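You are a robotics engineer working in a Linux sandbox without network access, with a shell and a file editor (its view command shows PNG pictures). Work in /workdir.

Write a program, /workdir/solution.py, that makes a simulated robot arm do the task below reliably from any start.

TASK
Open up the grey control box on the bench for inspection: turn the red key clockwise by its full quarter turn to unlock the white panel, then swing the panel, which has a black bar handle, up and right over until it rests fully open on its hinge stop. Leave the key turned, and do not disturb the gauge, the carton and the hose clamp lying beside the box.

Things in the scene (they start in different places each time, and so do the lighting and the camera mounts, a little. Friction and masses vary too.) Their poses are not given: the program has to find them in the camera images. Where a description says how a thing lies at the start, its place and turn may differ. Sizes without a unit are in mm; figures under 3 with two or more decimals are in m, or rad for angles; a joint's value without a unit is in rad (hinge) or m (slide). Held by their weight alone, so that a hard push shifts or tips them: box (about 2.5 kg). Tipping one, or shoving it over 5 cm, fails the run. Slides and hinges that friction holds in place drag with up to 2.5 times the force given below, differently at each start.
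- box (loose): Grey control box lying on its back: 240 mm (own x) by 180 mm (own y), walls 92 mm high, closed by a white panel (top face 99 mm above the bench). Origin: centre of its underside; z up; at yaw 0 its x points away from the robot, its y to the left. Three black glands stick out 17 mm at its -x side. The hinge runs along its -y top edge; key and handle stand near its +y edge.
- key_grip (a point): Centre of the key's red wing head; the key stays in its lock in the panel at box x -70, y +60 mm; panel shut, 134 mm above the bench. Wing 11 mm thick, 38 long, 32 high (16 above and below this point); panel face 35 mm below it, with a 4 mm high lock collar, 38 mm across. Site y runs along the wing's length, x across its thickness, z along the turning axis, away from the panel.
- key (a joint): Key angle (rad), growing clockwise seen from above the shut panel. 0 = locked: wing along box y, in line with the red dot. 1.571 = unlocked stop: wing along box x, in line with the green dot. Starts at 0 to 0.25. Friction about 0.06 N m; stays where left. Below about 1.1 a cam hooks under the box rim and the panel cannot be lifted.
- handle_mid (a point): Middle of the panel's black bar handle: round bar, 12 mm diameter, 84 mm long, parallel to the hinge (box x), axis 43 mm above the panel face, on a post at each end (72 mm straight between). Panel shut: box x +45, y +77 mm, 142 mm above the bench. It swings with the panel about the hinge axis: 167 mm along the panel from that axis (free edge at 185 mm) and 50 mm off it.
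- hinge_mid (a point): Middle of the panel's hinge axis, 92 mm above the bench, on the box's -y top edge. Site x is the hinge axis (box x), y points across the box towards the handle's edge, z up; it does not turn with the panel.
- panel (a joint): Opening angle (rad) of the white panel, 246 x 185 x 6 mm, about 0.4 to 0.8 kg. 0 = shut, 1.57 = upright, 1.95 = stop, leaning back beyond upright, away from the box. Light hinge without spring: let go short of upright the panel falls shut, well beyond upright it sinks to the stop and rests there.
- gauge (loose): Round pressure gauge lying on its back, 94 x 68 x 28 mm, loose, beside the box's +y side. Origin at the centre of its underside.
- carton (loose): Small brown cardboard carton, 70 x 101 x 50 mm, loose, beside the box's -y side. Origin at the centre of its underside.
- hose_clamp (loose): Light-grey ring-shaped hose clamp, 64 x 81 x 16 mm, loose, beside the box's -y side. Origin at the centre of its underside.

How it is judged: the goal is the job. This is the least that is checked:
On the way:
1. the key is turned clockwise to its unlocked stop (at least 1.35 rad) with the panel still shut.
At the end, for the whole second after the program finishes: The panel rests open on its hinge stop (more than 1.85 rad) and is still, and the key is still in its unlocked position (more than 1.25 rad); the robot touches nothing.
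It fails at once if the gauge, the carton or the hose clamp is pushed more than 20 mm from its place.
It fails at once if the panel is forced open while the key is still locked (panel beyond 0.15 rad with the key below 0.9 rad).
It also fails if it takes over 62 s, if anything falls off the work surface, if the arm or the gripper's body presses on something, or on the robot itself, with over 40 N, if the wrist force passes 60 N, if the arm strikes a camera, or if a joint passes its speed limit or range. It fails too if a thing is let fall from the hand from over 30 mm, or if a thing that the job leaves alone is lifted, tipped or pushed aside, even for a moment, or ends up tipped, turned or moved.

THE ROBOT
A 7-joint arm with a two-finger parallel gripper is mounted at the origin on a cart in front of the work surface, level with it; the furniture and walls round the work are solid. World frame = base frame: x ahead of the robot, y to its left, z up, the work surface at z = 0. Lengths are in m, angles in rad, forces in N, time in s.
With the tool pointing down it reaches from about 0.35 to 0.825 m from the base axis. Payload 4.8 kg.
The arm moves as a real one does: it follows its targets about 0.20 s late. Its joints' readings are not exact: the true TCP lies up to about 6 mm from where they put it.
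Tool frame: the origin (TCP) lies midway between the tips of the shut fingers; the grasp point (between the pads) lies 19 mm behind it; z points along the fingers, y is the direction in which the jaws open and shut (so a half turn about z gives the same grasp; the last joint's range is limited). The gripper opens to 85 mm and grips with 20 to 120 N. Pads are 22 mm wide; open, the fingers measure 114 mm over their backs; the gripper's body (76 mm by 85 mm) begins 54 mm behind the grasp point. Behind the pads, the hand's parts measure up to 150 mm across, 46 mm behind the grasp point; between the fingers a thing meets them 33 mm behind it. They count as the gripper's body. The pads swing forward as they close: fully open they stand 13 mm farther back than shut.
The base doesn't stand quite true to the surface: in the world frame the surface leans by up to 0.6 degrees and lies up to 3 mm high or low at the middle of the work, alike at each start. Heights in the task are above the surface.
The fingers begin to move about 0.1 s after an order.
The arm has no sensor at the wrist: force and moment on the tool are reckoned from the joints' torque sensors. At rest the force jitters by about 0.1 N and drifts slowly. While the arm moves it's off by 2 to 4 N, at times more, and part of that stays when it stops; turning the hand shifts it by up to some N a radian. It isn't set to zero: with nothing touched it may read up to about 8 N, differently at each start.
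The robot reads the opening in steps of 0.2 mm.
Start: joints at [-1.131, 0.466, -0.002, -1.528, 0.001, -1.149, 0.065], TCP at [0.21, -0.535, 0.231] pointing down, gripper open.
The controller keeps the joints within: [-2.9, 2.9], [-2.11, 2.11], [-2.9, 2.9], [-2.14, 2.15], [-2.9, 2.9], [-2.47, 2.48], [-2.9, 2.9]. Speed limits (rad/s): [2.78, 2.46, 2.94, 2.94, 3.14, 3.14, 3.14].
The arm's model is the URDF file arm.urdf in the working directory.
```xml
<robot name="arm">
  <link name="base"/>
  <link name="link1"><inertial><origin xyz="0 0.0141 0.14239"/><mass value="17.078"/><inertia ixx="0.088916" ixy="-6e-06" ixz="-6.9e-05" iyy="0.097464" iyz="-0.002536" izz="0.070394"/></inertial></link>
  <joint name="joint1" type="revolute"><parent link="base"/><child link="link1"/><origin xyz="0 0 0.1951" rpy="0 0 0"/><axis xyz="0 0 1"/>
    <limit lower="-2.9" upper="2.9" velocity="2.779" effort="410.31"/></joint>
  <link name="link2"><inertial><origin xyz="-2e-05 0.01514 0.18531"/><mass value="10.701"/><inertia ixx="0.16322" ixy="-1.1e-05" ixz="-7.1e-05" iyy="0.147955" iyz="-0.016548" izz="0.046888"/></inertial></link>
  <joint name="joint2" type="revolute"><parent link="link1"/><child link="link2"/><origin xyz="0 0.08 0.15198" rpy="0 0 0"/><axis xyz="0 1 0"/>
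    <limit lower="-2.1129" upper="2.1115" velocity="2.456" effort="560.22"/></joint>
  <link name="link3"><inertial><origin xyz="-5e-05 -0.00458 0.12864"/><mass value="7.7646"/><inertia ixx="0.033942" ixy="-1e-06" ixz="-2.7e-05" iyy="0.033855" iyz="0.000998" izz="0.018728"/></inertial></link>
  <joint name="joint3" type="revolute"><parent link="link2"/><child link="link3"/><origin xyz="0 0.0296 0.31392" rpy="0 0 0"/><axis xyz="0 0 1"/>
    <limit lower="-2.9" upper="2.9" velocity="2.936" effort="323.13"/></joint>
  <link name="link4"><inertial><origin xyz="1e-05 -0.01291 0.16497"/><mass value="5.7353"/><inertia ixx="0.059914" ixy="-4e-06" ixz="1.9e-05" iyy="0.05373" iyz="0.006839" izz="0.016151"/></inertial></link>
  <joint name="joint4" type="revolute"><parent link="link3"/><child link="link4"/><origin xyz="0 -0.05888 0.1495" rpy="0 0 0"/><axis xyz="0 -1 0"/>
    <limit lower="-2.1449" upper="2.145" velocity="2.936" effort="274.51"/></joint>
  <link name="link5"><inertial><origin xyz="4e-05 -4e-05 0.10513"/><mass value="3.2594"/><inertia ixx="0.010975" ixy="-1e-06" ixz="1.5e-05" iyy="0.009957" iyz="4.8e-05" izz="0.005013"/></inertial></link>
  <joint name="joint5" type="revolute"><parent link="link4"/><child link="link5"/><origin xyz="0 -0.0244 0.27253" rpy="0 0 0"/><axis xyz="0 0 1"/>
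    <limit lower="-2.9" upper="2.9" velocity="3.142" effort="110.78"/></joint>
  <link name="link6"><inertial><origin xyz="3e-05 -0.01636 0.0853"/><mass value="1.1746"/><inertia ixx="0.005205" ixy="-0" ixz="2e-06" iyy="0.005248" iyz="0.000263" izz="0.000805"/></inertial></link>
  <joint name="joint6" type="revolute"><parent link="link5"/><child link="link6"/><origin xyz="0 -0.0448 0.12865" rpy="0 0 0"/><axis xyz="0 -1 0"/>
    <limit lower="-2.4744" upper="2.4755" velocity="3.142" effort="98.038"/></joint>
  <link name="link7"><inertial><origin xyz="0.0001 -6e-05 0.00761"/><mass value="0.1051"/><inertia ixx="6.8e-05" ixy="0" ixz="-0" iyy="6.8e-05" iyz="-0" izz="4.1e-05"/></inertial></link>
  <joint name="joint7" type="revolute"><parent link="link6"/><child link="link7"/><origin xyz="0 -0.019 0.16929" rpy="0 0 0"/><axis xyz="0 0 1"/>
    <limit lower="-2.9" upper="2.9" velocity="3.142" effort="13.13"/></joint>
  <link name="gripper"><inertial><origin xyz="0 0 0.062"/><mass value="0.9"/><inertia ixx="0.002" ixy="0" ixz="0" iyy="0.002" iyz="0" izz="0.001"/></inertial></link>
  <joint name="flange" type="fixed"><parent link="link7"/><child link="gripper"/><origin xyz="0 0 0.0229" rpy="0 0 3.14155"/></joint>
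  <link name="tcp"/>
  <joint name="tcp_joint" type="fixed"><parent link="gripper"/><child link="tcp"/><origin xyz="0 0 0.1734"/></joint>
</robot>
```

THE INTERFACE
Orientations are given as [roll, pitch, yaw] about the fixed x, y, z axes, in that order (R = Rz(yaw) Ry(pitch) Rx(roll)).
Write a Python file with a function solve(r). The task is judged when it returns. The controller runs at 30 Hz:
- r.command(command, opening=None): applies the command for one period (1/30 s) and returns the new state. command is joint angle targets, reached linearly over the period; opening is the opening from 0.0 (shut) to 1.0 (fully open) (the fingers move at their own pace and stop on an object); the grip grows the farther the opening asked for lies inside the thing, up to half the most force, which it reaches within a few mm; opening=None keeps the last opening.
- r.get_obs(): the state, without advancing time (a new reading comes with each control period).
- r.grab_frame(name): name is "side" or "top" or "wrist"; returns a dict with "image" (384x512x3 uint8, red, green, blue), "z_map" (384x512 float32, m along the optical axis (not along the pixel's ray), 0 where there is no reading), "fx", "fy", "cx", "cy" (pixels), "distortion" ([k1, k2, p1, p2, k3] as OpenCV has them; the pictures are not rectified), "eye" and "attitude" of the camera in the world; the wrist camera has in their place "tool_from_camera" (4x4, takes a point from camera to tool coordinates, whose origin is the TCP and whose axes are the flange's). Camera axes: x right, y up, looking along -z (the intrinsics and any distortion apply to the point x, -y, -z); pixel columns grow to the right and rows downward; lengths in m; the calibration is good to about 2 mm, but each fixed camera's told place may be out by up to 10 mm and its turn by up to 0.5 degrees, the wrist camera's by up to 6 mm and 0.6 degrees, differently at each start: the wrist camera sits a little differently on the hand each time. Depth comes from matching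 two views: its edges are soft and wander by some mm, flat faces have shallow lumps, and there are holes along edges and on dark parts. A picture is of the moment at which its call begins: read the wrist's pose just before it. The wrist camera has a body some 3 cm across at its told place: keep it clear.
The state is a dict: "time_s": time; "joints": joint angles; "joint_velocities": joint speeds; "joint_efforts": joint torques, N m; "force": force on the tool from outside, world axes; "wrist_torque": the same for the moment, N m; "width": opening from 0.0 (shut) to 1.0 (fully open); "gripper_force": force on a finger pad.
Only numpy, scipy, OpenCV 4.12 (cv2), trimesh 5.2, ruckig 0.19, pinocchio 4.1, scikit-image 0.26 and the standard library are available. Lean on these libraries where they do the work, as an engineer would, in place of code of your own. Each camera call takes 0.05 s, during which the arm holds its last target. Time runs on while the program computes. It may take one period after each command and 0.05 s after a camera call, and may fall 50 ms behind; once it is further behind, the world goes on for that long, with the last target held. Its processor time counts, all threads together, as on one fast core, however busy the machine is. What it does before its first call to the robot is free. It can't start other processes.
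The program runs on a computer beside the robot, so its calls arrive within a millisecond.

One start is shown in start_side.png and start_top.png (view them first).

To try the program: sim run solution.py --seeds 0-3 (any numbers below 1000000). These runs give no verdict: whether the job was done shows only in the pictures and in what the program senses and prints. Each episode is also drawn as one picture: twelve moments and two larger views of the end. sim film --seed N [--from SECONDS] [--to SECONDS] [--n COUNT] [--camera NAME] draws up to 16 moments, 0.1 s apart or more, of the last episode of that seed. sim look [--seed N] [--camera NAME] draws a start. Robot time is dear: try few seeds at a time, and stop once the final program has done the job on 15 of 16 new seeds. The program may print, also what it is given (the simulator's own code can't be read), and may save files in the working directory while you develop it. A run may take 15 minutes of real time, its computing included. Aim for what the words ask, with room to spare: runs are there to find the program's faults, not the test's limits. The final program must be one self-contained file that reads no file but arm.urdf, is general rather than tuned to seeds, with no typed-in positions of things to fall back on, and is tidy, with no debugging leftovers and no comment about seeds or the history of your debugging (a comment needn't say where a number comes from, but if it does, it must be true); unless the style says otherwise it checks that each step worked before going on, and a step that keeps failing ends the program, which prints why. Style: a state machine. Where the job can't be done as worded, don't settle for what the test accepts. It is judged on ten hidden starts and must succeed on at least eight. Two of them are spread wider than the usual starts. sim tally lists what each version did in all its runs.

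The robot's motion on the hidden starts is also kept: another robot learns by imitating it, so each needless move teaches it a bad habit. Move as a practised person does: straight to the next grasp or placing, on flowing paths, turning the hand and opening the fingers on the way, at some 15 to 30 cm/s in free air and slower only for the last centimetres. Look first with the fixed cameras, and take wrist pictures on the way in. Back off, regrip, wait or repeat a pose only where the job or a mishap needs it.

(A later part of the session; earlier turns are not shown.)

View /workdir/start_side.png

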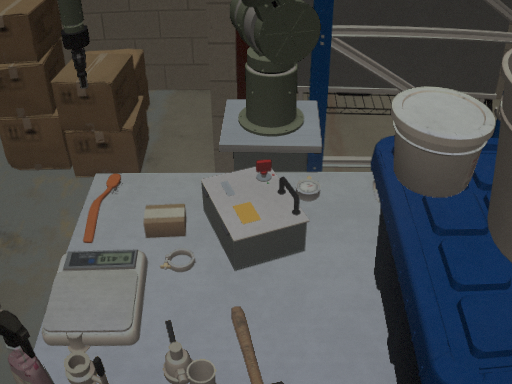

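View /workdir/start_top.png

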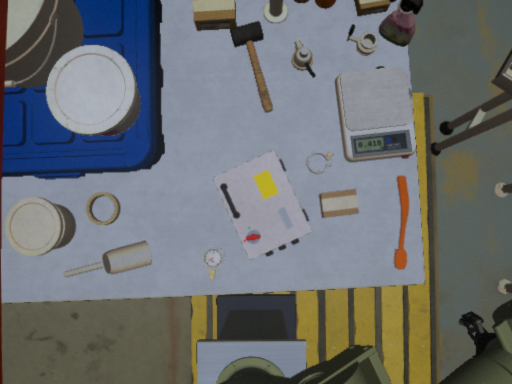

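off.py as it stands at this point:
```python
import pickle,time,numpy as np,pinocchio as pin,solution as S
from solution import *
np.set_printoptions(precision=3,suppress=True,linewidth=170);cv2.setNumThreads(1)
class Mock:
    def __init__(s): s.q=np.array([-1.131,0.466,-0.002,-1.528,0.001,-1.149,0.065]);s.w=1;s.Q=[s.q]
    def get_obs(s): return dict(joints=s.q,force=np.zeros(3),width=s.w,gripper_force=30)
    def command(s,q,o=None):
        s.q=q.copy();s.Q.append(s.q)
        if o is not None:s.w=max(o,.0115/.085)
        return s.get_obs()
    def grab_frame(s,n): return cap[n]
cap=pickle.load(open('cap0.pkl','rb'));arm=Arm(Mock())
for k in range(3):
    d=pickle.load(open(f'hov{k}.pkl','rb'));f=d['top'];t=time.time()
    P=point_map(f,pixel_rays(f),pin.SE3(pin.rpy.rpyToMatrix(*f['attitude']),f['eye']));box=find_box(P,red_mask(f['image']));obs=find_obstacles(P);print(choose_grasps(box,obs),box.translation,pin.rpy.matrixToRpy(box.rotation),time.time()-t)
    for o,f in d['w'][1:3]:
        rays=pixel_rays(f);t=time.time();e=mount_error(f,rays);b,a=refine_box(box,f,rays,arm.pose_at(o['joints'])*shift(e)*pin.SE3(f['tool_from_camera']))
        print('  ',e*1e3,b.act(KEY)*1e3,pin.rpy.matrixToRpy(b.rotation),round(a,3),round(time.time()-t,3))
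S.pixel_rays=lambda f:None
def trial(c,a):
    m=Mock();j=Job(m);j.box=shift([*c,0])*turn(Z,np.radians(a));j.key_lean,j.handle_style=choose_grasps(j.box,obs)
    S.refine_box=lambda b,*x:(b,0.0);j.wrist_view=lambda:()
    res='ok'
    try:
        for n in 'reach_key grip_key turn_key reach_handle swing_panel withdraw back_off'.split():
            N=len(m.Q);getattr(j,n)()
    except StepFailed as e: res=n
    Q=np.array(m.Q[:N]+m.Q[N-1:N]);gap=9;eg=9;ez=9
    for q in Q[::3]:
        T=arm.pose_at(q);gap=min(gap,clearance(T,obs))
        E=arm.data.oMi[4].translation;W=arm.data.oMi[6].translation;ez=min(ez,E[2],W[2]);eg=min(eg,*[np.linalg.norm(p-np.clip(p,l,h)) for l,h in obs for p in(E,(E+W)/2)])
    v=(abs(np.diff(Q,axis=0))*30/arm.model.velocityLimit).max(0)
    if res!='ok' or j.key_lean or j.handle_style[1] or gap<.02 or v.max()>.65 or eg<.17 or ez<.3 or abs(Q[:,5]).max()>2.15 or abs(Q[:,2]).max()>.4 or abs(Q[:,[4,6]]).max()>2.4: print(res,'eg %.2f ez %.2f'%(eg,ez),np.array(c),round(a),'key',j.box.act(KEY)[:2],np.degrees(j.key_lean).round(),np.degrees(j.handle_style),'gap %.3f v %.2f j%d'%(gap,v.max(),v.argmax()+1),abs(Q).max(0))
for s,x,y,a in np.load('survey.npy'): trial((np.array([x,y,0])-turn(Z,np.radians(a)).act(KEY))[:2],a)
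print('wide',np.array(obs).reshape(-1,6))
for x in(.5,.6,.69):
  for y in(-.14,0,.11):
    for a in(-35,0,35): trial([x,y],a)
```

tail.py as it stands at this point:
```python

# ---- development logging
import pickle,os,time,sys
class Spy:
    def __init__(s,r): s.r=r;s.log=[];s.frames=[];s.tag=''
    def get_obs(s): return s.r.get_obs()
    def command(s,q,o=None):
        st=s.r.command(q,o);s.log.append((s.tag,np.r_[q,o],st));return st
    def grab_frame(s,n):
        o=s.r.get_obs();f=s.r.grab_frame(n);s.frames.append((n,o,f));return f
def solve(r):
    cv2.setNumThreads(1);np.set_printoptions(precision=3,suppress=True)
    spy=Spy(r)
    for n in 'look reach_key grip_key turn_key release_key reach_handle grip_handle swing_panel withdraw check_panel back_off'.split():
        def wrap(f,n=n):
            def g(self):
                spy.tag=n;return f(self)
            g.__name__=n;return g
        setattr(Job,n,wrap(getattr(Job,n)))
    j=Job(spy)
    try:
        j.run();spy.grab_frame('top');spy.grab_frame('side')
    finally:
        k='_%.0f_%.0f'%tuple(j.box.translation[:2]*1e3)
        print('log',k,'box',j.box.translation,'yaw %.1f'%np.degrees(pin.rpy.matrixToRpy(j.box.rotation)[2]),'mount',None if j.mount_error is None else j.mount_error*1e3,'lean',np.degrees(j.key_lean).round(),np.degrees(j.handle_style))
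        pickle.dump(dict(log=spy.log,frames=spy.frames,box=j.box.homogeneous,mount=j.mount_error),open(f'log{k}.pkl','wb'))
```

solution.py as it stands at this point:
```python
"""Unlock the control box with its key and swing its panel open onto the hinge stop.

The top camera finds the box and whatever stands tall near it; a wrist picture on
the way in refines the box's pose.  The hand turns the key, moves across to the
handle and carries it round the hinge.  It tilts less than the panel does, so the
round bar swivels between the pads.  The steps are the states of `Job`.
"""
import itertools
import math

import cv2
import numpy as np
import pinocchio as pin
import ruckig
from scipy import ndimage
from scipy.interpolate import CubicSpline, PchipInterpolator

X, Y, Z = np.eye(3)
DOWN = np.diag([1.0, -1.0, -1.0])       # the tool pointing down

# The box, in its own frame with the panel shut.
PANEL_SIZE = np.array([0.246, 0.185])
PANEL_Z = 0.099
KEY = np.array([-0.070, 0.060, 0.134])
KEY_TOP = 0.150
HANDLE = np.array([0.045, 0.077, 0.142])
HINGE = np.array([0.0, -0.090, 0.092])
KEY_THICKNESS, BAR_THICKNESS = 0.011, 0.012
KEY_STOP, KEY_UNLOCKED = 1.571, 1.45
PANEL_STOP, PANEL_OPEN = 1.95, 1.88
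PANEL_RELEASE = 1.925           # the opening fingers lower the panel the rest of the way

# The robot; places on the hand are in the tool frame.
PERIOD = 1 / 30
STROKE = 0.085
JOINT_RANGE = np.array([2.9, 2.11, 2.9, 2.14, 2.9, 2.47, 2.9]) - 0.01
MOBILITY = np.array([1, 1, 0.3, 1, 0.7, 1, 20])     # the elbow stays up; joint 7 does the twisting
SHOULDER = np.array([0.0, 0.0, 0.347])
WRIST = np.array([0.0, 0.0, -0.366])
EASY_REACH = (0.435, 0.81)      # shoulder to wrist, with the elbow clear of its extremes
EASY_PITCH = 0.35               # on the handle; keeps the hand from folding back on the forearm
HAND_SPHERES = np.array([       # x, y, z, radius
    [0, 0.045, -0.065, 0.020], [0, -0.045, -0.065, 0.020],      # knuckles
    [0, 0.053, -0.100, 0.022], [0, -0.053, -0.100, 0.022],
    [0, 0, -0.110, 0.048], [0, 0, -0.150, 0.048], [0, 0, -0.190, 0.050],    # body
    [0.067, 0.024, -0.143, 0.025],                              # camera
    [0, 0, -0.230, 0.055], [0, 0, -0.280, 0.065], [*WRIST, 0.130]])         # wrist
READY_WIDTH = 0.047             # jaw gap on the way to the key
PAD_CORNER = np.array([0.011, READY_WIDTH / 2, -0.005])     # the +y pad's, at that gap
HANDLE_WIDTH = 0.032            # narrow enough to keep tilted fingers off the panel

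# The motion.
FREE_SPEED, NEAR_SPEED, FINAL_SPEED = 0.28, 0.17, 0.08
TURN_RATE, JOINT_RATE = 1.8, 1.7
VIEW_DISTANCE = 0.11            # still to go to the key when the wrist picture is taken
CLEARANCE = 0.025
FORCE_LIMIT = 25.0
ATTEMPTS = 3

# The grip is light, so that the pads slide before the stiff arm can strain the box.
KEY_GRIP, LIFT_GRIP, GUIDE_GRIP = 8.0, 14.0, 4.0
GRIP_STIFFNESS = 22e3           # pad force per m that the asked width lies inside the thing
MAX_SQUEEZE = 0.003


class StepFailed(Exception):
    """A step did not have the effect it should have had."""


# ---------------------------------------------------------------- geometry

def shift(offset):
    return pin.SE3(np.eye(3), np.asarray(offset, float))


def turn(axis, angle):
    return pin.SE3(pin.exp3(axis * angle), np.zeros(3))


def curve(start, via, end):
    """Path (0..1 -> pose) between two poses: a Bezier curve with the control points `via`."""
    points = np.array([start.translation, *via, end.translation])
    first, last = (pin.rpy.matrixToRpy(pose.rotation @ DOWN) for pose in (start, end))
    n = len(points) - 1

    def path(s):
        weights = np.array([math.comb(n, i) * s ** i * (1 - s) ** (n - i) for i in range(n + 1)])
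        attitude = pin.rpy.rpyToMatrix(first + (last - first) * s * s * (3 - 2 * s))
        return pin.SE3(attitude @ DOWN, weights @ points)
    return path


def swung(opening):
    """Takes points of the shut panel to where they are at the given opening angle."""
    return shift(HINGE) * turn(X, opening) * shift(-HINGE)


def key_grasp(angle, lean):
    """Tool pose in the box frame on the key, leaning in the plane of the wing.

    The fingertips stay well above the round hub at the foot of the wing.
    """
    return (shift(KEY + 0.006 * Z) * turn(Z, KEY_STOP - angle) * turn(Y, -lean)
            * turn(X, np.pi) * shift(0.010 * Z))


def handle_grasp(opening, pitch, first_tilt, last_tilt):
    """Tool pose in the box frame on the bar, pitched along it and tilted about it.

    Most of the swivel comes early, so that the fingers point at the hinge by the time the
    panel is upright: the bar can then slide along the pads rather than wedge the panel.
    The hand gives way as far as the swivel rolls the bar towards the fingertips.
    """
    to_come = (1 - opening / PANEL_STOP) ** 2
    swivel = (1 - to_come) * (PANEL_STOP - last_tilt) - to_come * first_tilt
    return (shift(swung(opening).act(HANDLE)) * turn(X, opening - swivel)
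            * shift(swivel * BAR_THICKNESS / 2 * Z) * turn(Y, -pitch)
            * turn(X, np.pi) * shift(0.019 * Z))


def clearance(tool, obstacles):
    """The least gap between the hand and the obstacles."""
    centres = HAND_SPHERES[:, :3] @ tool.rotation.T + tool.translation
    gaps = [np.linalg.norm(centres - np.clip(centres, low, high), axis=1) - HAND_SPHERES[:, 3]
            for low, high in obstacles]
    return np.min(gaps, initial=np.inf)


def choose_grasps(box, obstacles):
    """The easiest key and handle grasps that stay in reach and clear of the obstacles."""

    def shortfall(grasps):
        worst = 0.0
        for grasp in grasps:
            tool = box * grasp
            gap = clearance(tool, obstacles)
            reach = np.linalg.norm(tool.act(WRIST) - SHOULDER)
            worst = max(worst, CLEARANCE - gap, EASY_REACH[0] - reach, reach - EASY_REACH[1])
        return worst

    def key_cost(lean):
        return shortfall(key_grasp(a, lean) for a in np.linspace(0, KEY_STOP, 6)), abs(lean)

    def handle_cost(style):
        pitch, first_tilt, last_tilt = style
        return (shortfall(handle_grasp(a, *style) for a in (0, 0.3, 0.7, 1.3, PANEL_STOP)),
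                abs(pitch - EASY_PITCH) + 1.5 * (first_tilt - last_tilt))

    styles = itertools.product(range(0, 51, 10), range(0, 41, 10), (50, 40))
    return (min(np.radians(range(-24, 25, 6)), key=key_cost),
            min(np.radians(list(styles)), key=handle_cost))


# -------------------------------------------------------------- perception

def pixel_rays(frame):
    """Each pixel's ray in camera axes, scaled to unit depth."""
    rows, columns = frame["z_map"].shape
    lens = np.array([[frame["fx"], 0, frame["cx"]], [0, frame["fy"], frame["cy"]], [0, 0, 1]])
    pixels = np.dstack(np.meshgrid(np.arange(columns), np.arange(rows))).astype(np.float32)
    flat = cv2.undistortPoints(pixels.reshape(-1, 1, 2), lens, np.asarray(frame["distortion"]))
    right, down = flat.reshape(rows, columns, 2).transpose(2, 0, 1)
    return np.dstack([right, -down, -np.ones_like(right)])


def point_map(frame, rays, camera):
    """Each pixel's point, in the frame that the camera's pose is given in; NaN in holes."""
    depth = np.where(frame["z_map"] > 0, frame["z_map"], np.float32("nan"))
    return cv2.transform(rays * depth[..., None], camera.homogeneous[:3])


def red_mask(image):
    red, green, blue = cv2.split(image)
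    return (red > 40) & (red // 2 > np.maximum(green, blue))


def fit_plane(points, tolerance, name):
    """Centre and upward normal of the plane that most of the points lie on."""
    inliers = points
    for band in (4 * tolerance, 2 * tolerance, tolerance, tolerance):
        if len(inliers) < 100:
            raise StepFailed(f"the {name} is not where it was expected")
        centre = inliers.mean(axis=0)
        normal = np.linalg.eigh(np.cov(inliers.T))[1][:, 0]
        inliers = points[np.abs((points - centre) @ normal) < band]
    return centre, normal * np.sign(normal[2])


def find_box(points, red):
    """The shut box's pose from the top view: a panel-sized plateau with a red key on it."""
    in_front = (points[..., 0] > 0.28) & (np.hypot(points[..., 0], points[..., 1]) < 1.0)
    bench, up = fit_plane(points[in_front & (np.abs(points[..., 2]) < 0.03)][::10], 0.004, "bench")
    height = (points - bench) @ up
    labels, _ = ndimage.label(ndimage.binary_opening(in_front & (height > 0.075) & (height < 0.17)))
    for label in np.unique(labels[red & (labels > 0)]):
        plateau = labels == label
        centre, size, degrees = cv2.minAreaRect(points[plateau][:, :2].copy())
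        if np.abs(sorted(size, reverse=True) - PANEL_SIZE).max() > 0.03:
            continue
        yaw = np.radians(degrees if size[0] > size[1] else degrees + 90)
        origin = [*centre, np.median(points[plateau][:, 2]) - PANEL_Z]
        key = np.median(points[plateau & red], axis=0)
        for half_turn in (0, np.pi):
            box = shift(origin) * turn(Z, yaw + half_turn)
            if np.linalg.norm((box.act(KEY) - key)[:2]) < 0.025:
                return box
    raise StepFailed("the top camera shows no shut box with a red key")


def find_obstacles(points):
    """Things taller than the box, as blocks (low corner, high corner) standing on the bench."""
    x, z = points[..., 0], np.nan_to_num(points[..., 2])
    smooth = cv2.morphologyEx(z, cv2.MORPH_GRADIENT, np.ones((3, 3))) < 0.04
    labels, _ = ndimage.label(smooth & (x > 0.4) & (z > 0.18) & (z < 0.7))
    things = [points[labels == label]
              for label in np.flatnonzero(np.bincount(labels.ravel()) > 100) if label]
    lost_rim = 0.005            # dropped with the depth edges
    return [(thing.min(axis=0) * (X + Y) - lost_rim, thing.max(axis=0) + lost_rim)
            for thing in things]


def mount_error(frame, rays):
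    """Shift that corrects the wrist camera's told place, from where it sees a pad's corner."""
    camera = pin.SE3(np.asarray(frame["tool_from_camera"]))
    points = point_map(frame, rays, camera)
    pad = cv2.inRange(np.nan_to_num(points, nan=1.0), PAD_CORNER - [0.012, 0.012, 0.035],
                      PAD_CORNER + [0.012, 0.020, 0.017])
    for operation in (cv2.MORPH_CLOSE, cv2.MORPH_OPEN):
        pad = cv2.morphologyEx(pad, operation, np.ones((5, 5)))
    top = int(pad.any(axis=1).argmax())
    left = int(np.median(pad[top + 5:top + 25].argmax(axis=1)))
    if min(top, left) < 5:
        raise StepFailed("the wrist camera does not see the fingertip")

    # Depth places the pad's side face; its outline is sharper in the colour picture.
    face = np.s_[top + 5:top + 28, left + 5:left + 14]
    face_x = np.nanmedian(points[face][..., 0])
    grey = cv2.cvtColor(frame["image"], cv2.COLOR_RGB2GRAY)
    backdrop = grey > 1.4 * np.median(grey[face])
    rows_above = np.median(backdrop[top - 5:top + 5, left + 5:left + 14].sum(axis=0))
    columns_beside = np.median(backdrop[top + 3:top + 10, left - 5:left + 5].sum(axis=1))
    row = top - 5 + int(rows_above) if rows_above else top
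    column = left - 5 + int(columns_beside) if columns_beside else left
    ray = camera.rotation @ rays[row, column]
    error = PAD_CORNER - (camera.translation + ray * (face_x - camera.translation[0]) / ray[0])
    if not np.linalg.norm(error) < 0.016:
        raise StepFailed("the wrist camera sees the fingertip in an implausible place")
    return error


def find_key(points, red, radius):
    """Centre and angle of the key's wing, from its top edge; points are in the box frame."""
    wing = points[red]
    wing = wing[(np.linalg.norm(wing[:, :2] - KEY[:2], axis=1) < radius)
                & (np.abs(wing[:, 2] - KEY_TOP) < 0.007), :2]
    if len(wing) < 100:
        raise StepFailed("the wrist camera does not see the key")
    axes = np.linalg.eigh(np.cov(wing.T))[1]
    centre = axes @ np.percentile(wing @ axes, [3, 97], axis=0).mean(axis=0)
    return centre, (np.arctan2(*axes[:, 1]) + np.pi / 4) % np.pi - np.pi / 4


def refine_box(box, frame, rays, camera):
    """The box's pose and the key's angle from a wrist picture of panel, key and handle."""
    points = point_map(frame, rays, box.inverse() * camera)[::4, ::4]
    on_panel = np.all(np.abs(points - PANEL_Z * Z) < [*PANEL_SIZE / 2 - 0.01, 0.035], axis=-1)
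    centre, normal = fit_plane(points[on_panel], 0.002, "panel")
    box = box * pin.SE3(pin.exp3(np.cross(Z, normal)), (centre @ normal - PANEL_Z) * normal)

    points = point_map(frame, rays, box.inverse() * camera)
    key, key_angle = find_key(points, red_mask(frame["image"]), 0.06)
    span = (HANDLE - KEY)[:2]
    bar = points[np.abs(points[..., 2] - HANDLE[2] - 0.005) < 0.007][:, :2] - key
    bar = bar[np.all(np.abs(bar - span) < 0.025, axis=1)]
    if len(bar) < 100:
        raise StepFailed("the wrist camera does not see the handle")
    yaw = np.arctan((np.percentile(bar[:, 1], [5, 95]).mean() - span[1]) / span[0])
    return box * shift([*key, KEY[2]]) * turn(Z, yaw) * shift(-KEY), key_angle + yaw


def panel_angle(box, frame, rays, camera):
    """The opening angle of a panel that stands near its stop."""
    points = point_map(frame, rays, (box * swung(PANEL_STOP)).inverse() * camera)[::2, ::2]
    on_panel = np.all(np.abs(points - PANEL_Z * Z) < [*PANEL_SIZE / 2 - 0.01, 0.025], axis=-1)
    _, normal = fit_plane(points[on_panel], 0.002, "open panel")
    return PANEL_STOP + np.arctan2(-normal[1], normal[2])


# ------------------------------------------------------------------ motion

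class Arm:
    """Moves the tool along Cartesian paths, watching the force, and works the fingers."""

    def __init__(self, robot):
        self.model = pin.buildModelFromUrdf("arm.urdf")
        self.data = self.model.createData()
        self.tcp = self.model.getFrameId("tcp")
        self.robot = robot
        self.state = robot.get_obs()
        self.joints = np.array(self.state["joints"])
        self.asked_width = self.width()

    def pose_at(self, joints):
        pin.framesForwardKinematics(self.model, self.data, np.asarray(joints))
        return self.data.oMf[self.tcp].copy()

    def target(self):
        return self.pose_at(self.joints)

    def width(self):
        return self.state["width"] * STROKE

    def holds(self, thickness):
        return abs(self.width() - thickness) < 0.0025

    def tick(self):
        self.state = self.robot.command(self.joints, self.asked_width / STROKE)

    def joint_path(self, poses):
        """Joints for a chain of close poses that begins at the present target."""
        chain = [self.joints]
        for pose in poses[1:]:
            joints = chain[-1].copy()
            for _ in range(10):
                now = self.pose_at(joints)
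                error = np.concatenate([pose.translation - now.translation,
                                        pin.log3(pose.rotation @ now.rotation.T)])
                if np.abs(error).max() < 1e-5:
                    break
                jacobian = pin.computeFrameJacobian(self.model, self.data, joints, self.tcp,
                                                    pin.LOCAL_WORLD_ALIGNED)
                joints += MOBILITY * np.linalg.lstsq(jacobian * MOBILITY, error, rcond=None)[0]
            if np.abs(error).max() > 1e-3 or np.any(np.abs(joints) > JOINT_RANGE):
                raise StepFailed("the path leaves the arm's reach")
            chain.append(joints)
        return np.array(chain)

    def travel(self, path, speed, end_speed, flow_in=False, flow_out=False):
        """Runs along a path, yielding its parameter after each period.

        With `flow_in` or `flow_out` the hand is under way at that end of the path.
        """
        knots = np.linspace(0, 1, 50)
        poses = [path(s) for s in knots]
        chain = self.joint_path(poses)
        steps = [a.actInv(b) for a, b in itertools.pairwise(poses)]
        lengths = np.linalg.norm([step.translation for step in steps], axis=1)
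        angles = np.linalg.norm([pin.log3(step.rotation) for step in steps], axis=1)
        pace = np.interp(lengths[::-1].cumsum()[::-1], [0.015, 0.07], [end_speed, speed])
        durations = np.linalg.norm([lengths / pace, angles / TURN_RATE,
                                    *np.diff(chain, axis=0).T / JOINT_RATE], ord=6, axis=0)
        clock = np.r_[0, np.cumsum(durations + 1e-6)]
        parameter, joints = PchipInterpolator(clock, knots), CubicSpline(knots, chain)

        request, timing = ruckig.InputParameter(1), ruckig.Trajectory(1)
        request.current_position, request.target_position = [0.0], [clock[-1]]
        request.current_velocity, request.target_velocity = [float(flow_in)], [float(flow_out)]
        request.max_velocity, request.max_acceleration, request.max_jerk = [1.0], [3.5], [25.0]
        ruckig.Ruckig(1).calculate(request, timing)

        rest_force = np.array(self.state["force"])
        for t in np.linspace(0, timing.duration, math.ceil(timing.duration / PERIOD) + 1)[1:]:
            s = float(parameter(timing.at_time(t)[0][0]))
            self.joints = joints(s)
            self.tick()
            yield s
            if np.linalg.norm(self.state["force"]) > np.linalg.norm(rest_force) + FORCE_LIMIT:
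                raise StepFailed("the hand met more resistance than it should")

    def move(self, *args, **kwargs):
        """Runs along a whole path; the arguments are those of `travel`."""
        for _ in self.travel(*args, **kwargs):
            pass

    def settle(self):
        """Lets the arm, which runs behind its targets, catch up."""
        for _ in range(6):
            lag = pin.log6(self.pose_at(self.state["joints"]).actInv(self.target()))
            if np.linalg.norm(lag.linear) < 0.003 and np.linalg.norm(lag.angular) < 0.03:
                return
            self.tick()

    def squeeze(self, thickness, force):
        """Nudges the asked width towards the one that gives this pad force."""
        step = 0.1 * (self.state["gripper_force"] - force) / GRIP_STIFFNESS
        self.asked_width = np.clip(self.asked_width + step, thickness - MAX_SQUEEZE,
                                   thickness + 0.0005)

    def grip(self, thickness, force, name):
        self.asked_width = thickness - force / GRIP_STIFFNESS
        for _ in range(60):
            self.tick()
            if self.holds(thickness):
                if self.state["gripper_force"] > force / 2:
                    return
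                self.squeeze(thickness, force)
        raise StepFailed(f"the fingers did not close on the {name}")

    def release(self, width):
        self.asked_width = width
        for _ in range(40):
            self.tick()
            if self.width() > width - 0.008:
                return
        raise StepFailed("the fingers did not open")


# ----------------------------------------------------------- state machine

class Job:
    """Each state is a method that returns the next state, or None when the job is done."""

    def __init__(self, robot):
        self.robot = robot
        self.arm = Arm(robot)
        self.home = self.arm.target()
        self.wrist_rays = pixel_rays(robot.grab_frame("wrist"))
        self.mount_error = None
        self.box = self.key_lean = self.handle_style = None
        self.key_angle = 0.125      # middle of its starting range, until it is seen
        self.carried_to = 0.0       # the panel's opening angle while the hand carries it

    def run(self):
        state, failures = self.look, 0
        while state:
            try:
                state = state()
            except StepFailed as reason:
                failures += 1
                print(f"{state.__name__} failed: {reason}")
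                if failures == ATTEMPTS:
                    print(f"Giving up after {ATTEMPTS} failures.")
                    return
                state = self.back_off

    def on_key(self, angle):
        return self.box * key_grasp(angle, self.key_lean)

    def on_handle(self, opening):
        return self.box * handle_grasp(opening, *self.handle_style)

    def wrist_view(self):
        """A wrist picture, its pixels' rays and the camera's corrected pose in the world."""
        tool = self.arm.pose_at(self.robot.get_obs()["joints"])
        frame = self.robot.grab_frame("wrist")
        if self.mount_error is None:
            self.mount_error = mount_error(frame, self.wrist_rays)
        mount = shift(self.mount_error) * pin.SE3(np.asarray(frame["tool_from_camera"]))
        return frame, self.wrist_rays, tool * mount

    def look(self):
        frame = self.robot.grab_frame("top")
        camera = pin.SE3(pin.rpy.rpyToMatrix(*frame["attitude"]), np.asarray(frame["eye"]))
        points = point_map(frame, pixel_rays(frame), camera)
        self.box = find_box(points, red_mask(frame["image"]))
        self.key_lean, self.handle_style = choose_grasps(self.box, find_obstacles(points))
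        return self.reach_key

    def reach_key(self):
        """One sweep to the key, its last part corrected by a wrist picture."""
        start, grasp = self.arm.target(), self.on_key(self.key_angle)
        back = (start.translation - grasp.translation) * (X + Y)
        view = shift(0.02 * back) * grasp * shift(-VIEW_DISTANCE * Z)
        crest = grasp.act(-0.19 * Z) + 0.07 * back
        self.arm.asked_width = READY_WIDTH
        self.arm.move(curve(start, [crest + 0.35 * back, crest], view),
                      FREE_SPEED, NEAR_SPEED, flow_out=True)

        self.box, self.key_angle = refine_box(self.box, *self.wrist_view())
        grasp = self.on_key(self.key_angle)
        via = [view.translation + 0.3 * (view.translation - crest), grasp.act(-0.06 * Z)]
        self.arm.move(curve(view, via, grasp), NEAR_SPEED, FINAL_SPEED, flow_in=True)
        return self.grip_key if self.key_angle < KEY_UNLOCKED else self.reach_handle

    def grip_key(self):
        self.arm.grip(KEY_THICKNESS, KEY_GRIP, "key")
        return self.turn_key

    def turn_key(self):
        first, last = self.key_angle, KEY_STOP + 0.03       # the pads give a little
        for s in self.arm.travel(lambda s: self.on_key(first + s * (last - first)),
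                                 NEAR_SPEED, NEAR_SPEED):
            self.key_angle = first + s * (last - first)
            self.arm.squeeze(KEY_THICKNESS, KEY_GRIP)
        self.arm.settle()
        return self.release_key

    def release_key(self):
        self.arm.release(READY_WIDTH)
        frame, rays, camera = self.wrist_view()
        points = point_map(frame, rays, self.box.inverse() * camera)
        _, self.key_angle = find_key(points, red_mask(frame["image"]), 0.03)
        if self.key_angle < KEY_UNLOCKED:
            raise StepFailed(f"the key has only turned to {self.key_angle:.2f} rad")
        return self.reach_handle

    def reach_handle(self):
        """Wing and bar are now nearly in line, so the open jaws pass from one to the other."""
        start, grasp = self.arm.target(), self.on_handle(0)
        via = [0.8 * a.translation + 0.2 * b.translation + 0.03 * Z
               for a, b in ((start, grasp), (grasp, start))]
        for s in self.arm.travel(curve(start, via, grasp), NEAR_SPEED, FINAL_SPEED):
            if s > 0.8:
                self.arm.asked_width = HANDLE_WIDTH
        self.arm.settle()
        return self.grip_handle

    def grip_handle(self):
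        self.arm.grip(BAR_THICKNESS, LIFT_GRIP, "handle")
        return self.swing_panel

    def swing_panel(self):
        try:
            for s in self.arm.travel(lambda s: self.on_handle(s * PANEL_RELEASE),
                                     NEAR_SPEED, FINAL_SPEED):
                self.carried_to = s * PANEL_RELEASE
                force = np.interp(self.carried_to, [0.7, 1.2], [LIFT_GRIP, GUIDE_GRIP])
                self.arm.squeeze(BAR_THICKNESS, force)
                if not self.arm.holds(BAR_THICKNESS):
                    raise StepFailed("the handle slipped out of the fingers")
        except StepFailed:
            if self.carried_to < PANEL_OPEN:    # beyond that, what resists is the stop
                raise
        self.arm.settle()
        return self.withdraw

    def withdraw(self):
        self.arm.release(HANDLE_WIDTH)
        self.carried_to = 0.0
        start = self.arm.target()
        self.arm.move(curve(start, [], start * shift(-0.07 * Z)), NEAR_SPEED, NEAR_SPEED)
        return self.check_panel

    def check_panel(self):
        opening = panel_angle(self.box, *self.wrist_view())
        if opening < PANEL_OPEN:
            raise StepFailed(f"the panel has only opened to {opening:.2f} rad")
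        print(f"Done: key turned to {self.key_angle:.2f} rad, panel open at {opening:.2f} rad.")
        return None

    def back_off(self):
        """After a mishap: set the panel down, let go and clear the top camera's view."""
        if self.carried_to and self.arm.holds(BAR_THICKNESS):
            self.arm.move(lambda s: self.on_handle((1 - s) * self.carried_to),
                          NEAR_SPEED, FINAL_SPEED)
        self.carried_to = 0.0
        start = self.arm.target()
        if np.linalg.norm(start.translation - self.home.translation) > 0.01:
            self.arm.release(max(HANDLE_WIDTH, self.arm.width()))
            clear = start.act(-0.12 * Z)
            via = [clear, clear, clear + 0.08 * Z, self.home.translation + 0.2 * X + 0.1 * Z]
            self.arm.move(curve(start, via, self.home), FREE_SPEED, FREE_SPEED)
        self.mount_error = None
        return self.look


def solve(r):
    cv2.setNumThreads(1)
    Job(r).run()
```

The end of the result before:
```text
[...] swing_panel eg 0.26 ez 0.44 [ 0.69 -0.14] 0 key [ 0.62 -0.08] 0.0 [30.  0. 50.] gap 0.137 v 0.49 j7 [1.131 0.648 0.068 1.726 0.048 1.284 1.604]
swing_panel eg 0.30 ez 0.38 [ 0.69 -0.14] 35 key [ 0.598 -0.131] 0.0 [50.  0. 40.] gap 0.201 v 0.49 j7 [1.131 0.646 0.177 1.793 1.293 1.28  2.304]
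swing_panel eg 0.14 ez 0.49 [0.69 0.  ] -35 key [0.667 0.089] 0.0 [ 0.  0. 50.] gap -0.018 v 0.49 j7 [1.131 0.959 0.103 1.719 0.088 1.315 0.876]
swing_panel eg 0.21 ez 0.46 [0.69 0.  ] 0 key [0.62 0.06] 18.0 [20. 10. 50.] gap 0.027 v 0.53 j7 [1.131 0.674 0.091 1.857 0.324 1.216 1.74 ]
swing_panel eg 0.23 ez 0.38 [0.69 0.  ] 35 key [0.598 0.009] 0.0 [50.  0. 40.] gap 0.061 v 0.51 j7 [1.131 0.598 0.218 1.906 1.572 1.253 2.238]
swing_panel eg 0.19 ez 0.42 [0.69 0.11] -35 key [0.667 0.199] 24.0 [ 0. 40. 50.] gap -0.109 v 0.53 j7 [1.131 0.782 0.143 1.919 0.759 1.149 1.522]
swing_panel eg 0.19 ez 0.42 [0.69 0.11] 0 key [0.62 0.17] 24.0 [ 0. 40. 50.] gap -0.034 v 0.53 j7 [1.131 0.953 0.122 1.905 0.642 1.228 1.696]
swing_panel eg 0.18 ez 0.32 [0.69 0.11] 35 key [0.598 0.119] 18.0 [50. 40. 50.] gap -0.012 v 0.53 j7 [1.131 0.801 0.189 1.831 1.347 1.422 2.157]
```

```bash
cd /workdir; python - <<'E'
s=open('solution.py').read()
def rep(a,b):
    global s
    assert s.count(a)==1,a
    s=s.replace(a,b)
a=s.index('def find_obstacles');b=s.index('def mount_error')
s=s[:a]+'''def find_obstacles(points):
    """Blocks (low corner, high corner) that enclose, layer by layer, what tops the box."""
    x, z = points[..., 0], np.nan_to_num(points[..., 2])
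    smooth = cv2.morphologyEx(z, cv2.MORPH_GRADIENT, np.ones((3, 3))) < 0.04
    solid = smooth & (x > 0.4) & (z < 0.7)
    layer, lost_rim = 0.04, 0.005       # the rim is dropped with the depth edges
    blocks = []
    for level in np.arange(0.18, 0.7, layer):
        labels, _ = ndimage.label(solid & (z > level))
        for label, window in enumerate(ndimage.find_objects(labels), start=1):
            outline = points[window][labels[window] == label][:, :2]
            if len(outline) > 100:
                blocks.append([[*outline.min(axis=0) - lost_rim, 0],
                               [*outline.max(axis=0) + lost_rim, level + layer]])
    return np.reshape(blocks, (-1, 2, 3))


'''+s[b:]
a=s.index('def clearance');b=s.index('# -------------------------------------------------------------- perception')
s=s[:a]+'''def crossing(start, end):
    """Low arch from key to handle: wing and bar, nearly in line, pass between the open jaws."""
    via = [0.8 * a.translation + 0.2 * b.translation + 0.03 * Z
           for a, b in ((start, end), (end, start))]
    return curve(start, via, end)


def clearance(tool, obstacles):
    """The least gap between the hand and the obstacle blocks."""
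    centres = HAND_SPHERES[:, :3] @ tool.rotation.T + tool.translation
    nearest = np.clip(centres, obstacles[:, :1], obstacles[:, 1:])
    return np.min(np.linalg.norm(centres - nearest, axis=-1) - HAND_SPHERES[:, 3], initial=np.inf)


def choose_grasps(box, obstacles):
    """The easiest key and handle grasps that stay in reach and clear of the obstacles."""

    def shortfall(grasps):
        worst = 0.0
        for grasp in grasps:
            tool = box * grasp
            reach = np.linalg.norm(tool.act(WRIST) - SHOULDER)
            worst = max(worst, CLEARANCE - clearance(tool, obstacles),
                        2 * (EASY_REACH[0] - reach), reach - EASY_REACH[1])
        return worst

    def key_cost(lean):
        grasps = [key_grasp(angle, lean) for angle in np.linspace(0, KEY_STOP, 6)]
        return shortfall(grasps), abs(lean)

    def handle_cost(style):
        pitch, first_tilt, last_tilt = style
        grasps = [handle_grasp(opening, *style) for opening in (0, 0.3, 0.7, PANEL_STOP)]
        grasps += map(crossing(key_grasp(KEY_STOP, key_lean), grasps[0]), (0.4, 0.7))
        return shortfall(grasps), abs(pitch - EASY_PITCH) + 1.5 * (first_tilt - last_tilt)

    key_lean = min(np.radians(range(-24, 25, 6)), key=key_cost)
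    styles = itertools.product(range(0, 51, 10), range(0, 41, 10), (50, 40))
    return key_lean, min(np.radians(list(styles)), key=handle_cost)


'''+s[b:]
a=s.index('        """Wing and bar are now');b=s.index('            if s > 0.8')
s=s[:a]+'''        path = crossing(self.arm.target(), self.on_handle(0))
        for s in self.arm.travel(path, NEAR_SPEED, FINAL_SPEED):
'''+s[b:]
open('solution.py','w').write(s)
s=open('off.py').read()
rep("reach_handle swing","reach_handle grip_handle swing")
open('off.py','w').write(s)
E
python off.py | cut -c1-160 | grep -v '^   '
```

```text
(np.float64(0.0), array([0.349, 0.   , 0.873])) [ 0.472 -0.019 -0.014] [ 0.     0.    -0.313] 0.07445216178894043
(np.float64(0.0), array([0.349, 0.   , 0.873])) [ 0.571 -0.035 -0.01 ] [ 0.    0.   -0.16] 0.0608365535736084
(np.float64(0.0), array([0.349, 0.   , 0.873])) [0.533 0.012 0.002] [ 0.    -0.     0.054] 0.06465029716491699
ok eg 0.30 ez 0.41 [0.659 0.049] 14 key [0.577 0.091] 6.0 [30. 30. 50.] gap 0.030 v 0.51 j7 [1.131 0.936 0.178 1.795 0.928 1.546 1.684]
reach_handle eg 0.43 ez 0.50 [ 0.489 -0.043] -9 key [0.43  0.027] 0.0 [20.  0. 50.] gap 0.145 v 0.49 j7 [1.131 0.466 0.077 2.069 0.034 1.199 1.232]
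ok eg 0.36 ez 0.46 [0.556 0.036] -14 key [0.503 0.111] 0.0 [20. 10. 50.] gap 0.033 v 0.49 j7 [1.131 0.542 0.092 1.939 0.944 1.318 0.985]
reach_handle eg 0.44 ez 0.50 [ 0.493 -0.066] -6 key [0.43  0.001] 0.0 [20.  0. 50.] gap 0.165 v 0.49 j7 [1.131 0.466 0.072 2.069 0.032 1.2   1.343]
ok eg 0.30 ez 0.37 [0.68  0.039] 28 key [0.59  0.059] 0.0 [50.  0. 50.] gap 0.031 v 0.50 j7 [1.131 1.008 0.289 1.991 1.987 1.427 2.519]
ok eg 0.33 ez 0.40 [0.621 0.049] -7 key [0.558 0.117] 12.0 [20. 40. 50.] gap 0.023 v 0.53 j7 [1.131 0.688 0.174 1.903 1.034 1.372 1.426]
ok eg 0.37 ez 0.46 [0.526 0.047] -19 key [0.479 0.127] 0.0 [20. 10. 50.] gap 0.031 v 0.49 j7 [1.131 0.466 0.095 2.021 1.004 1.277 0.92 ]
ok eg 0.34 ez 0.46 [0.579 0.035] -13 key [0.524 0.109] 6.0 [20. 10. 50.] gap 0.030 v 0.52 j7 [1.131 0.587 0.102 1.894 0.926 1.327 1.179]
ok eg 0.36 ez 0.46 [0.548 0.035] -12 key [0.492 0.109] 0.0 [20. 10. 50.] gap 0.035 v 0.49 j7 [1.131 0.559 0.092 1.96  0.923 1.348 1.024]
ok eg 0.27 ez 0.42 [0.617 0.091] 2 key [0.545 0.148] 24.0 [ 0. 40. 50.] gap -0.003 v 0.54 j7 [1.131 1.017 0.147 2.117 0.697 1.908 1.814]
ok eg 0.31 ez 0.41 [0.642 0.05 ] 16 key [0.558 0.088] 6.0 [30. 30. 50.] gap 0.032 v 0.51 j7 [1.131 0.937 0.175 1.811 0.944 1.58  1.726]
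ok eg 0.34 ez 0.45 [0.592 0.046] -4 key [0.527 0.111] 6.0 [20. 20. 50.] gap 0.029 v 0.52 j7 [1.131 0.686 0.133 1.885 0.854 1.419 1.327]
ok eg 0.33 ez 0.40 [0.617 0.073] 11 key [0.537 0.119] 12.0 [20. 40. 50.] gap 0.018 v 0.53 j7 [1.131 0.884 0.156 1.956 0.903 1.63  1.718]
ok eg 0.36 ez 0.40 [0.57 0.08] -3 key [0.503 0.143] 6.0 [20. 40. 50.] gap 0.017 v 0.52 j7 [1.131 0.641 0.172 1.93  1.1   1.394 1.286]
ok eg 0.29 ez 0.47 [0.657 0.037] 11 key [0.577 0.083] 6.0 [20. 10. 50.] gap 0.025 v 0.51 j7 [1.131 1.027 0.184 1.791 0.719 1.744 1.646]
ok eg 0.33 ez 0.47 [0.617 0.036] 18 key [0.532 0.072] 0.0 [20. 10. 50.] gap 0.028 v 0.49 j7 [1.131 1.078 0.192 1.824 0.688 1.861 1.633]
ok eg 0.36 ez 0.41 [0.551 0.082] -10 key [0.492 0.153] 6.0 [10. 40. 50.] gap 0.020 v 0.52 j7 [1.131 0.604 0.162 1.951 0.944 1.454 1.121]
ok eg 0.36 ez 0.43 [0.566 0.059] 6 key [0.49  0.111] 0.0 [20. 30. 50.] gap 0.025 v 0.49 j7 [1.131 0.759 0.154 1.893 0.825 1.55  1.338]
ok eg 0.36 ez 0.46 [0.552 0.038] -17 key [0.503 0.117] 0.0 [20. 10. 50.] gap 0.030 v 0.49 j7 [1.131 0.504 0.093 1.948 0.977 1.285 0.924]
ok eg 0.33 ez 0.35 [0.618 0.065] -4 key [0.553 0.13 ] 18.0 [40. 40. 50.] gap 0.016 v 0.54 j7 [1.131 0.619 0.26  2.037 2.007 1.149 1.737]
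wide [[0.596 0.202 0.    1.009 0.54  0.22 ]
 [0.596 0.202 0.    1.009 0.54  0.26 ]
 [0.596 0.202 0.    1.009 0.54  0.3  ]
 [0.596 0.202 0.    1.009 0.54  0.34 ]
 [0.662 0.208 0.    0.985 0.524 0.38 ]
 [0.676 0.217 0.    0.791 0.338 0.38 ]
 [0.662 0.208 0.    0.972 0.503 0.42 ]
 [0.676 0.221 0.    0.754 0.298 0.42 ]
 [0.662 0.208 0.    0.956 0.484 0.46 ]
 [0.786 0.343 0.    0.933 0.465 0.5  ]
 [0.662 0.208 0.    0.852 0.401 0.5  ]
 [0.786 0.343 0.    0.915 0.443 0.54 ]
 [0.79  0.343 0.    0.895 0.423 0.58 ]
 [0.8   0.343 0.    0.876 0.402 0.62 ]]
ok eg 0.48 ez 0.40 [ 0.5  -0.14] 35 key [ 0.408 -0.131] 0.0 [40. 20. 40.] gap 0.264 v 0.49 j7 [1.131 1.053 0.142 2.064 0.966 1.875 2.385]
ok eg 0.42 ez 0.47 [0.5 0. ] 35 key [0.408 0.009] 0.0 [20. 10. 40.] gap 0.127 v 0.49 j7 [1.131 0.979 0.15  2.124 0.531 1.917 2.039]
ok eg 0.35 ez 0.47 [0.5  0.11] -35 key [0.477 0.199] 6.0 [ 0. 20. 40.] gap 0.007 v 0.52 j7 [1.131 0.489 0.127 2.028 0.774 1.24  1.323]
ok eg 0.40 ez 0.46 [0.5  0.11] 0 key [0.43 0.17] 0.0 [20. 10. 50.] gap 0.039 v 0.49 j7 [1.131 0.558 0.107 2.067 0.885 1.404 1.065]
ok eg 0.40 ez 0.46 [0.5  0.11] 35 key [0.408 0.119] 0.0 [20. 10. 50.] gap 0.041 v 0.49 j7 [1.131 0.974 0.172 2.089 0.648 1.887 1.77 ]
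ok eg 0.31 ez 0.46 [0.6 0. ] -35 key [0.577 0.089] 12.0 [20. 10. 50.] gap 0.029 v 0.53 j7 [1.131 0.582 0.087 1.951 1.15  1.149 1.172]
ok eg 0.37 ez 0.41 [0.6 0. ] 35 key [0.508 0.009] 0.0 [40. 10. 40.] gap 0.090 v 0.49 j7 [1.131 0.991 0.178 1.966 1.144 1.665 2.053]
ok eg 0.34 ez 0.41 [0.6  0.11] -35 key [0.577 0.199] 24.0 [10. 40. 50.] gap -0.023 v 0.53 j7 [1.131 0.596 0.182 2.048 1.093 1.149 1.664]
ok eg 0.27 ez 0.42 [0.6  0.11] 0 key [0.53 0.17] 18.0 [ 0. 40. 50.] gap -0.017 v 0.53 j7 [1.131 0.901 0.133 2.05  0.694 1.796 1.608]
ok eg 0.35 ez 0.34 [0.6  0.11] 35 key [0.508 0.119] 0.0 [50. 30. 50.] gap 0.019 v 0.50 j7 [1.131 0.907 0.186 1.985 1.519 1.451 1.837]
swing_panel eg 0.36 ez 0.38 [ 0.69 -0.14] 35 key [ 0.598 -0.131] 0.0 [50.  0. 40.] gap 0.214 v 0.49 j7 [1.131 0.646 0.177 1.793 1.293 1.28  2.304]
ok eg 0.22 ez 0.48 [0.69 0.  ] -35 key [0.667 0.089] 0.0 [ 0. 10. 50.] gap -0.011 v 0.49 j7 [1.131 0.876 0.133 1.719 0.822 1.365 0.876]
ok eg 0.29 ez 0.44 [0.69 0.  ] 0 key [0.62 0.06] 6.0 [30.  0. 50.] gap 0.032 v 0.51 j7 [1.131 0.84  0.191 1.762 0.875 1.358 1.495]
ok eg 0.27 ez 0.40 [0.69 0.11] -35 key [0.667 0.199] 18.0 [20. 40. 50.] gap -0.052 v 0.54 j7 [1.131 0.701 0.367 1.997 1.28  1.149 1.384]
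ok eg 0.27 ez 0.44 [0.69 0.11] 0 key [0.62 0.17] 18.0 [30. 10. 50.] gap -0.022 v 0.54 j7 [1.131 0.735 0.162 1.843 0.978 1.205 1.568]
ok eg 0.25 ez 0.32 [0.69 0.11] 35 key [0.598 0.119] 18.0 [50. 40. 50.] gap -0.012 v 0.53 j7 [1.131 1.079 0.193 1.831 1.347 1.497 2.157]
```

```bash
cd /workdir; python - <<'E'
s=open('solution.py').read()
def rep(a,b):
    global s
    assert s.count(a)==1,a
    s=s.replace(a,b)
rep('''def curve(start, via, end):
    """Path (0..1 -> pose) between two poses: a Bezier curve with the control points `via`."""''','''def curve(start, via, end, roll_by=1.0):
    """Path (0..1 -> pose) between two poses: a Bezier curve with the control points `via`.

    The hand turns on the way; its roll is complete at the parameter `roll_by`.
    """''')
rep('''        attitude = pin.rpy.rpyToMatrix(first + (last - first) * s * s * (3 - 2 * s))''','''        done = np.array([min(s / roll_by, 1), s, s])
        attitude = pin.rpy.rpyToMatrix(first + (last - first) * done ** 2 * (3 - 2 * done))''')
a=s.index('def crossing');b=s.index('def clearance')
s=s[:a]+'''def crossing(start, end):
    """Low arch from key to handle: wing and bar, nearly in line, pass between the open jaws."""
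    return curve(start, [start.translation + 0.035 * Z, end.translation + 0.025 * Z], end, 0.65)


'''+s[b:]
rep('''    [0, 0.045, -0.065, 0.020], [0, -0.045, -0.065, 0.020],      # knuckles
    [0, 0.053, -0.100, 0.022], [0, -0.053, -0.100, 0.022],''','''    [0, 0.042, -0.065, 0.020], [0, -0.042, -0.065, 0.020],      # knuckles, half open
    [0, 0.044, -0.100, 0.022], [0, -0.044, -0.100, 0.022],''')
rep("range(0, 41, 10), (50, 40))","range(0, 46, 9), (50, 40))")
rep("MOBILITY = np.array([1, 1, 0.3, 1, 0.7, 1, 20])     # the elbow stays up; joint 7 does the twisting\n","")
rep('''            joints = chain[-1].copy()
''','''            joints = chain[-1].copy()
            # Joint 7 does the twisting; the elbow swings out only when the wrist is near straight.
            mobility = np.array([1, 1, np.interp(abs(joints[5]), [0.4, 1], [0.4, 0]), 1, 0.7, 1, 20])
''')
s=s.replace("MOBILITY","mobility")
rep("(0.435, 0.81)      #","(0.445, 0.81)      #")
open('solution.py','w').write(s)
s=open('off.py').read()
rep(",np.array(obs).reshape(-1,6)","")
open('off.py','w').write(s)
E
python off.py | cut -c1-160 | tail -n +10
```

```text
ok eg 0.30 ez 0.44 [0.659 0.049] 14 key [0.577 0.091] 6.0 [30. 18. 50.] gap 0.025 v 0.51 j7 [1.131 0.978 0.03  1.787 0.966 1.608 1.731]
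ok eg 0.29 ez 0.37 [0.68  0.039] 28 key [0.59  0.059] 0.0 [50.  0. 50.] gap 0.033 v 0.51 j7 [1.131 1.013 0.289 1.987 1.985 1.437 2.517]
ok eg 0.31 ez 0.46 [0.621 0.049] -7 key [0.558 0.117] 12.0 [20. 18. 50.] gap 0.026 v 0.53 j7 [1.131 0.721 0.034 1.876 0.952 1.423 1.474]
ok eg 0.32 ez 0.46 [0.579 0.035] -13 key [0.524 0.109] 6.0 [20.  0. 50.] gap 0.029 v 0.52 j7 [1.131 0.61  0.034 1.87  0.973 1.361 1.227]
ok eg 0.27 ez 0.40 [0.617 0.091] 2 key [0.545 0.148] 18.0 [ 0. 45. 50.] gap 0.012 v 0.54 j7 [1.131 1.039 0.118 1.983 0.879 1.93  1.714]
ok eg 0.31 ez 0.41 [0.642 0.05 ] 16 key [0.558 0.088] 6.0 [40. 18. 50.] gap 0.025 v 0.51 j7 [1.131 0.893 0.079 1.858 1.35  1.457 1.772]
ok eg 0.33 ez 0.46 [0.592 0.046] -4 key [0.527 0.111] 6.0 [20.  9. 50.] gap 0.026 v 0.52 j7 [1.131 0.718 0.026 1.863 0.93  1.467 1.374]
ok eg 0.29 ez 0.39 [0.617 0.073] 11 key [0.537 0.119] 12.0 [10. 45. 50.] gap 0.025 v 0.53 j7 [1.131 1.077 0.027 1.928 0.881 1.913 1.763]
ok eg 0.33 ez 0.39 [0.57 0.08] -3 key [0.503 0.143] 6.0 [10. 45. 50.] gap 0.026 v 0.52 j7 [1.131 0.75  0.013 1.907 1.024 1.604 1.336]
ok eg 0.29 ez 0.47 [0.657 0.037] 11 key [0.577 0.083] 6.0 [20.  9. 50.] gap 0.029 v 0.51 j7 [1.131 1.069 0.007 1.783 0.861 1.79  1.693]
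ok eg 0.37 ez 0.38 [0.551 0.082] -10 key [0.492 0.153] 6.0 [20. 45. 50.] gap 0.027 v 0.52 j7 [1.131 0.598 0.044 1.945 1.389 1.344 1.171]
ok eg 0.35 ez 0.44 [0.566 0.059] 6 key [0.49  0.111] 0.0 [20. 27. 50.] gap 0.025 v 0.49 j7 [1.131 0.795 0.018 1.884 0.875 1.603 1.384]
ok eg 0.33 ez 0.41 [0.618 0.065] -4 key [0.553 0.13 ] 18.0 [20. 36. 50.] gap 0.029 v 0.53 j7 [1.131 0.722 0.127 1.974 1.002 1.425 1.646]
wide
ok eg 0.48 ez 0.39 [ 0.5  -0.14] 35 key [ 0.408 -0.131] 0.0 [40. 27. 40.] gap 0.268 v 0.49 j7 [1.131 1.087 0.002 2.049 0.966 1.909 2.406]
ok eg 0.41 ez 0.46 [0.5 0. ] 35 key [0.408 0.009] 0.0 [20. 18. 40.] gap 0.136 v 0.49 j7 [1.131 1.016 0.003 2.101 0.658 1.949 2.069]
ok eg 0.31 ez 0.49 [0.5  0.11] -35 key [0.477 0.199] 6.0 [ 0.  9. 40.] gap 0.001 v 0.52 j7 [1.131 0.566 0.008 2.014 0.784 1.246 1.268]
ok eg 0.40 ez 0.46 [0.5  0.11] 0 key [0.43 0.17] 0.0 [20.  9. 50.] gap 0.038 v 0.49 j7 [1.131 0.59  0.049 2.014 0.94  1.447 1.114]
ok eg 0.39 ez 0.46 [0.5  0.11] 35 key [0.408 0.119] 0.0 [20.  9. 50.] gap 0.041 v 0.49 j7 [1.131 1.014 0.015 2.058 0.766 1.931 1.811]
ok eg 0.41 ez 0.37 [ 0.6  -0.14] 35 key [ 0.508 -0.131] 0.0 [50.  9. 40.] gap 0.228 v 0.49 j7 [1.131 1.224 0.004 1.892 1.305 1.832 2.364]
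ok eg 0.28 ez 0.47 [0.6 0. ] -35 key [0.577 0.089] 12.0 [10.  9. 50.] gap 0.032 v 0.53 j7 [1.131 0.65  0.035 1.854 1.002 1.263 1.126]
ok eg 0.37 ez 0.40 [0.6 0. ] 35 key [0.508 0.009] 0.0 [40. 18. 40.] gap 0.094 v 0.49 j7 [1.131 1.033 0.006 1.872 1.153 1.715 2.091]
ok eg 0.34 ez 0.40 [0.6  0.11] -35 key [0.577 0.199] 24.0 [ 0. 45. 50.] gap -0.020 v 0.53 j7 [1.131 0.665 0.305 2.035 1.205 1.227 1.516]
ok eg 0.27 ez 0.40 [0.6  0.11] 0 key [0.53 0.17] 18.0 [ 0. 45. 50.] gap -0.006 v 0.54 j7 [1.131 0.93  0.133 2.005 0.912 1.828 1.654]
ok eg 0.34 ez 0.33 [0.6  0.11] 35 key [0.508 0.119] 0.0 [50. 36. 50.] gap 0.019 v 0.49 j7 [1.131 0.945 0.005 1.914 1.53  1.527 1.881]
swing_panel eg 0.36 ez 0.38 [ 0.69 -0.14] 35 key [ 0.598 -0.131] 0.0 [50.  0. 40.] gap 0.215 v 0.49 j7 [1.131 0.668 0.047 1.757 1.349 1.282 2.337]
ok eg 0.22 ez 0.47 [0.69 0.  ] -35 key [0.667 0.089] 0.0 [10.  9. 50.] gap -0.011 v 0.49 j7 [1.131 0.812 0.003 1.712 1.007 1.319 0.829]
ok eg 0.28 ez 0.44 [0.69 0.  ] 0 key [0.62 0.06] 6.0 [30.  0. 50.] gap 0.035 v 0.51 j7 [1.131 0.861 0.084 1.732 0.948 1.395 1.542]
ok eg 0.26 ez 0.40 [0.69 0.11] -35 key [0.667 0.199] 18.0 [ 0. 45. 50.] gap -0.050 v 0.53 j7 [1.131 0.783 0.211 1.855 0.973 1.196 1.329]
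back_off eg 0.22 ez 0.40 [0.69 0.11] 0 key [0.62 0.17] 18.0 [ 0. 45. 50.] gap -0.022 v 0.53 j7 [1.131 1.209 0.083 1.833 0.863 2.005 1.619]
ok eg 0.24 ez 0.34 [0.69 0.11] 35 key [0.598 0.119] 18.0 [40. 45. 40.] gap -0.007 v 0.52 j7 [1.131 1.12  0.017 1.801 1.194 1.625 2.202]
```

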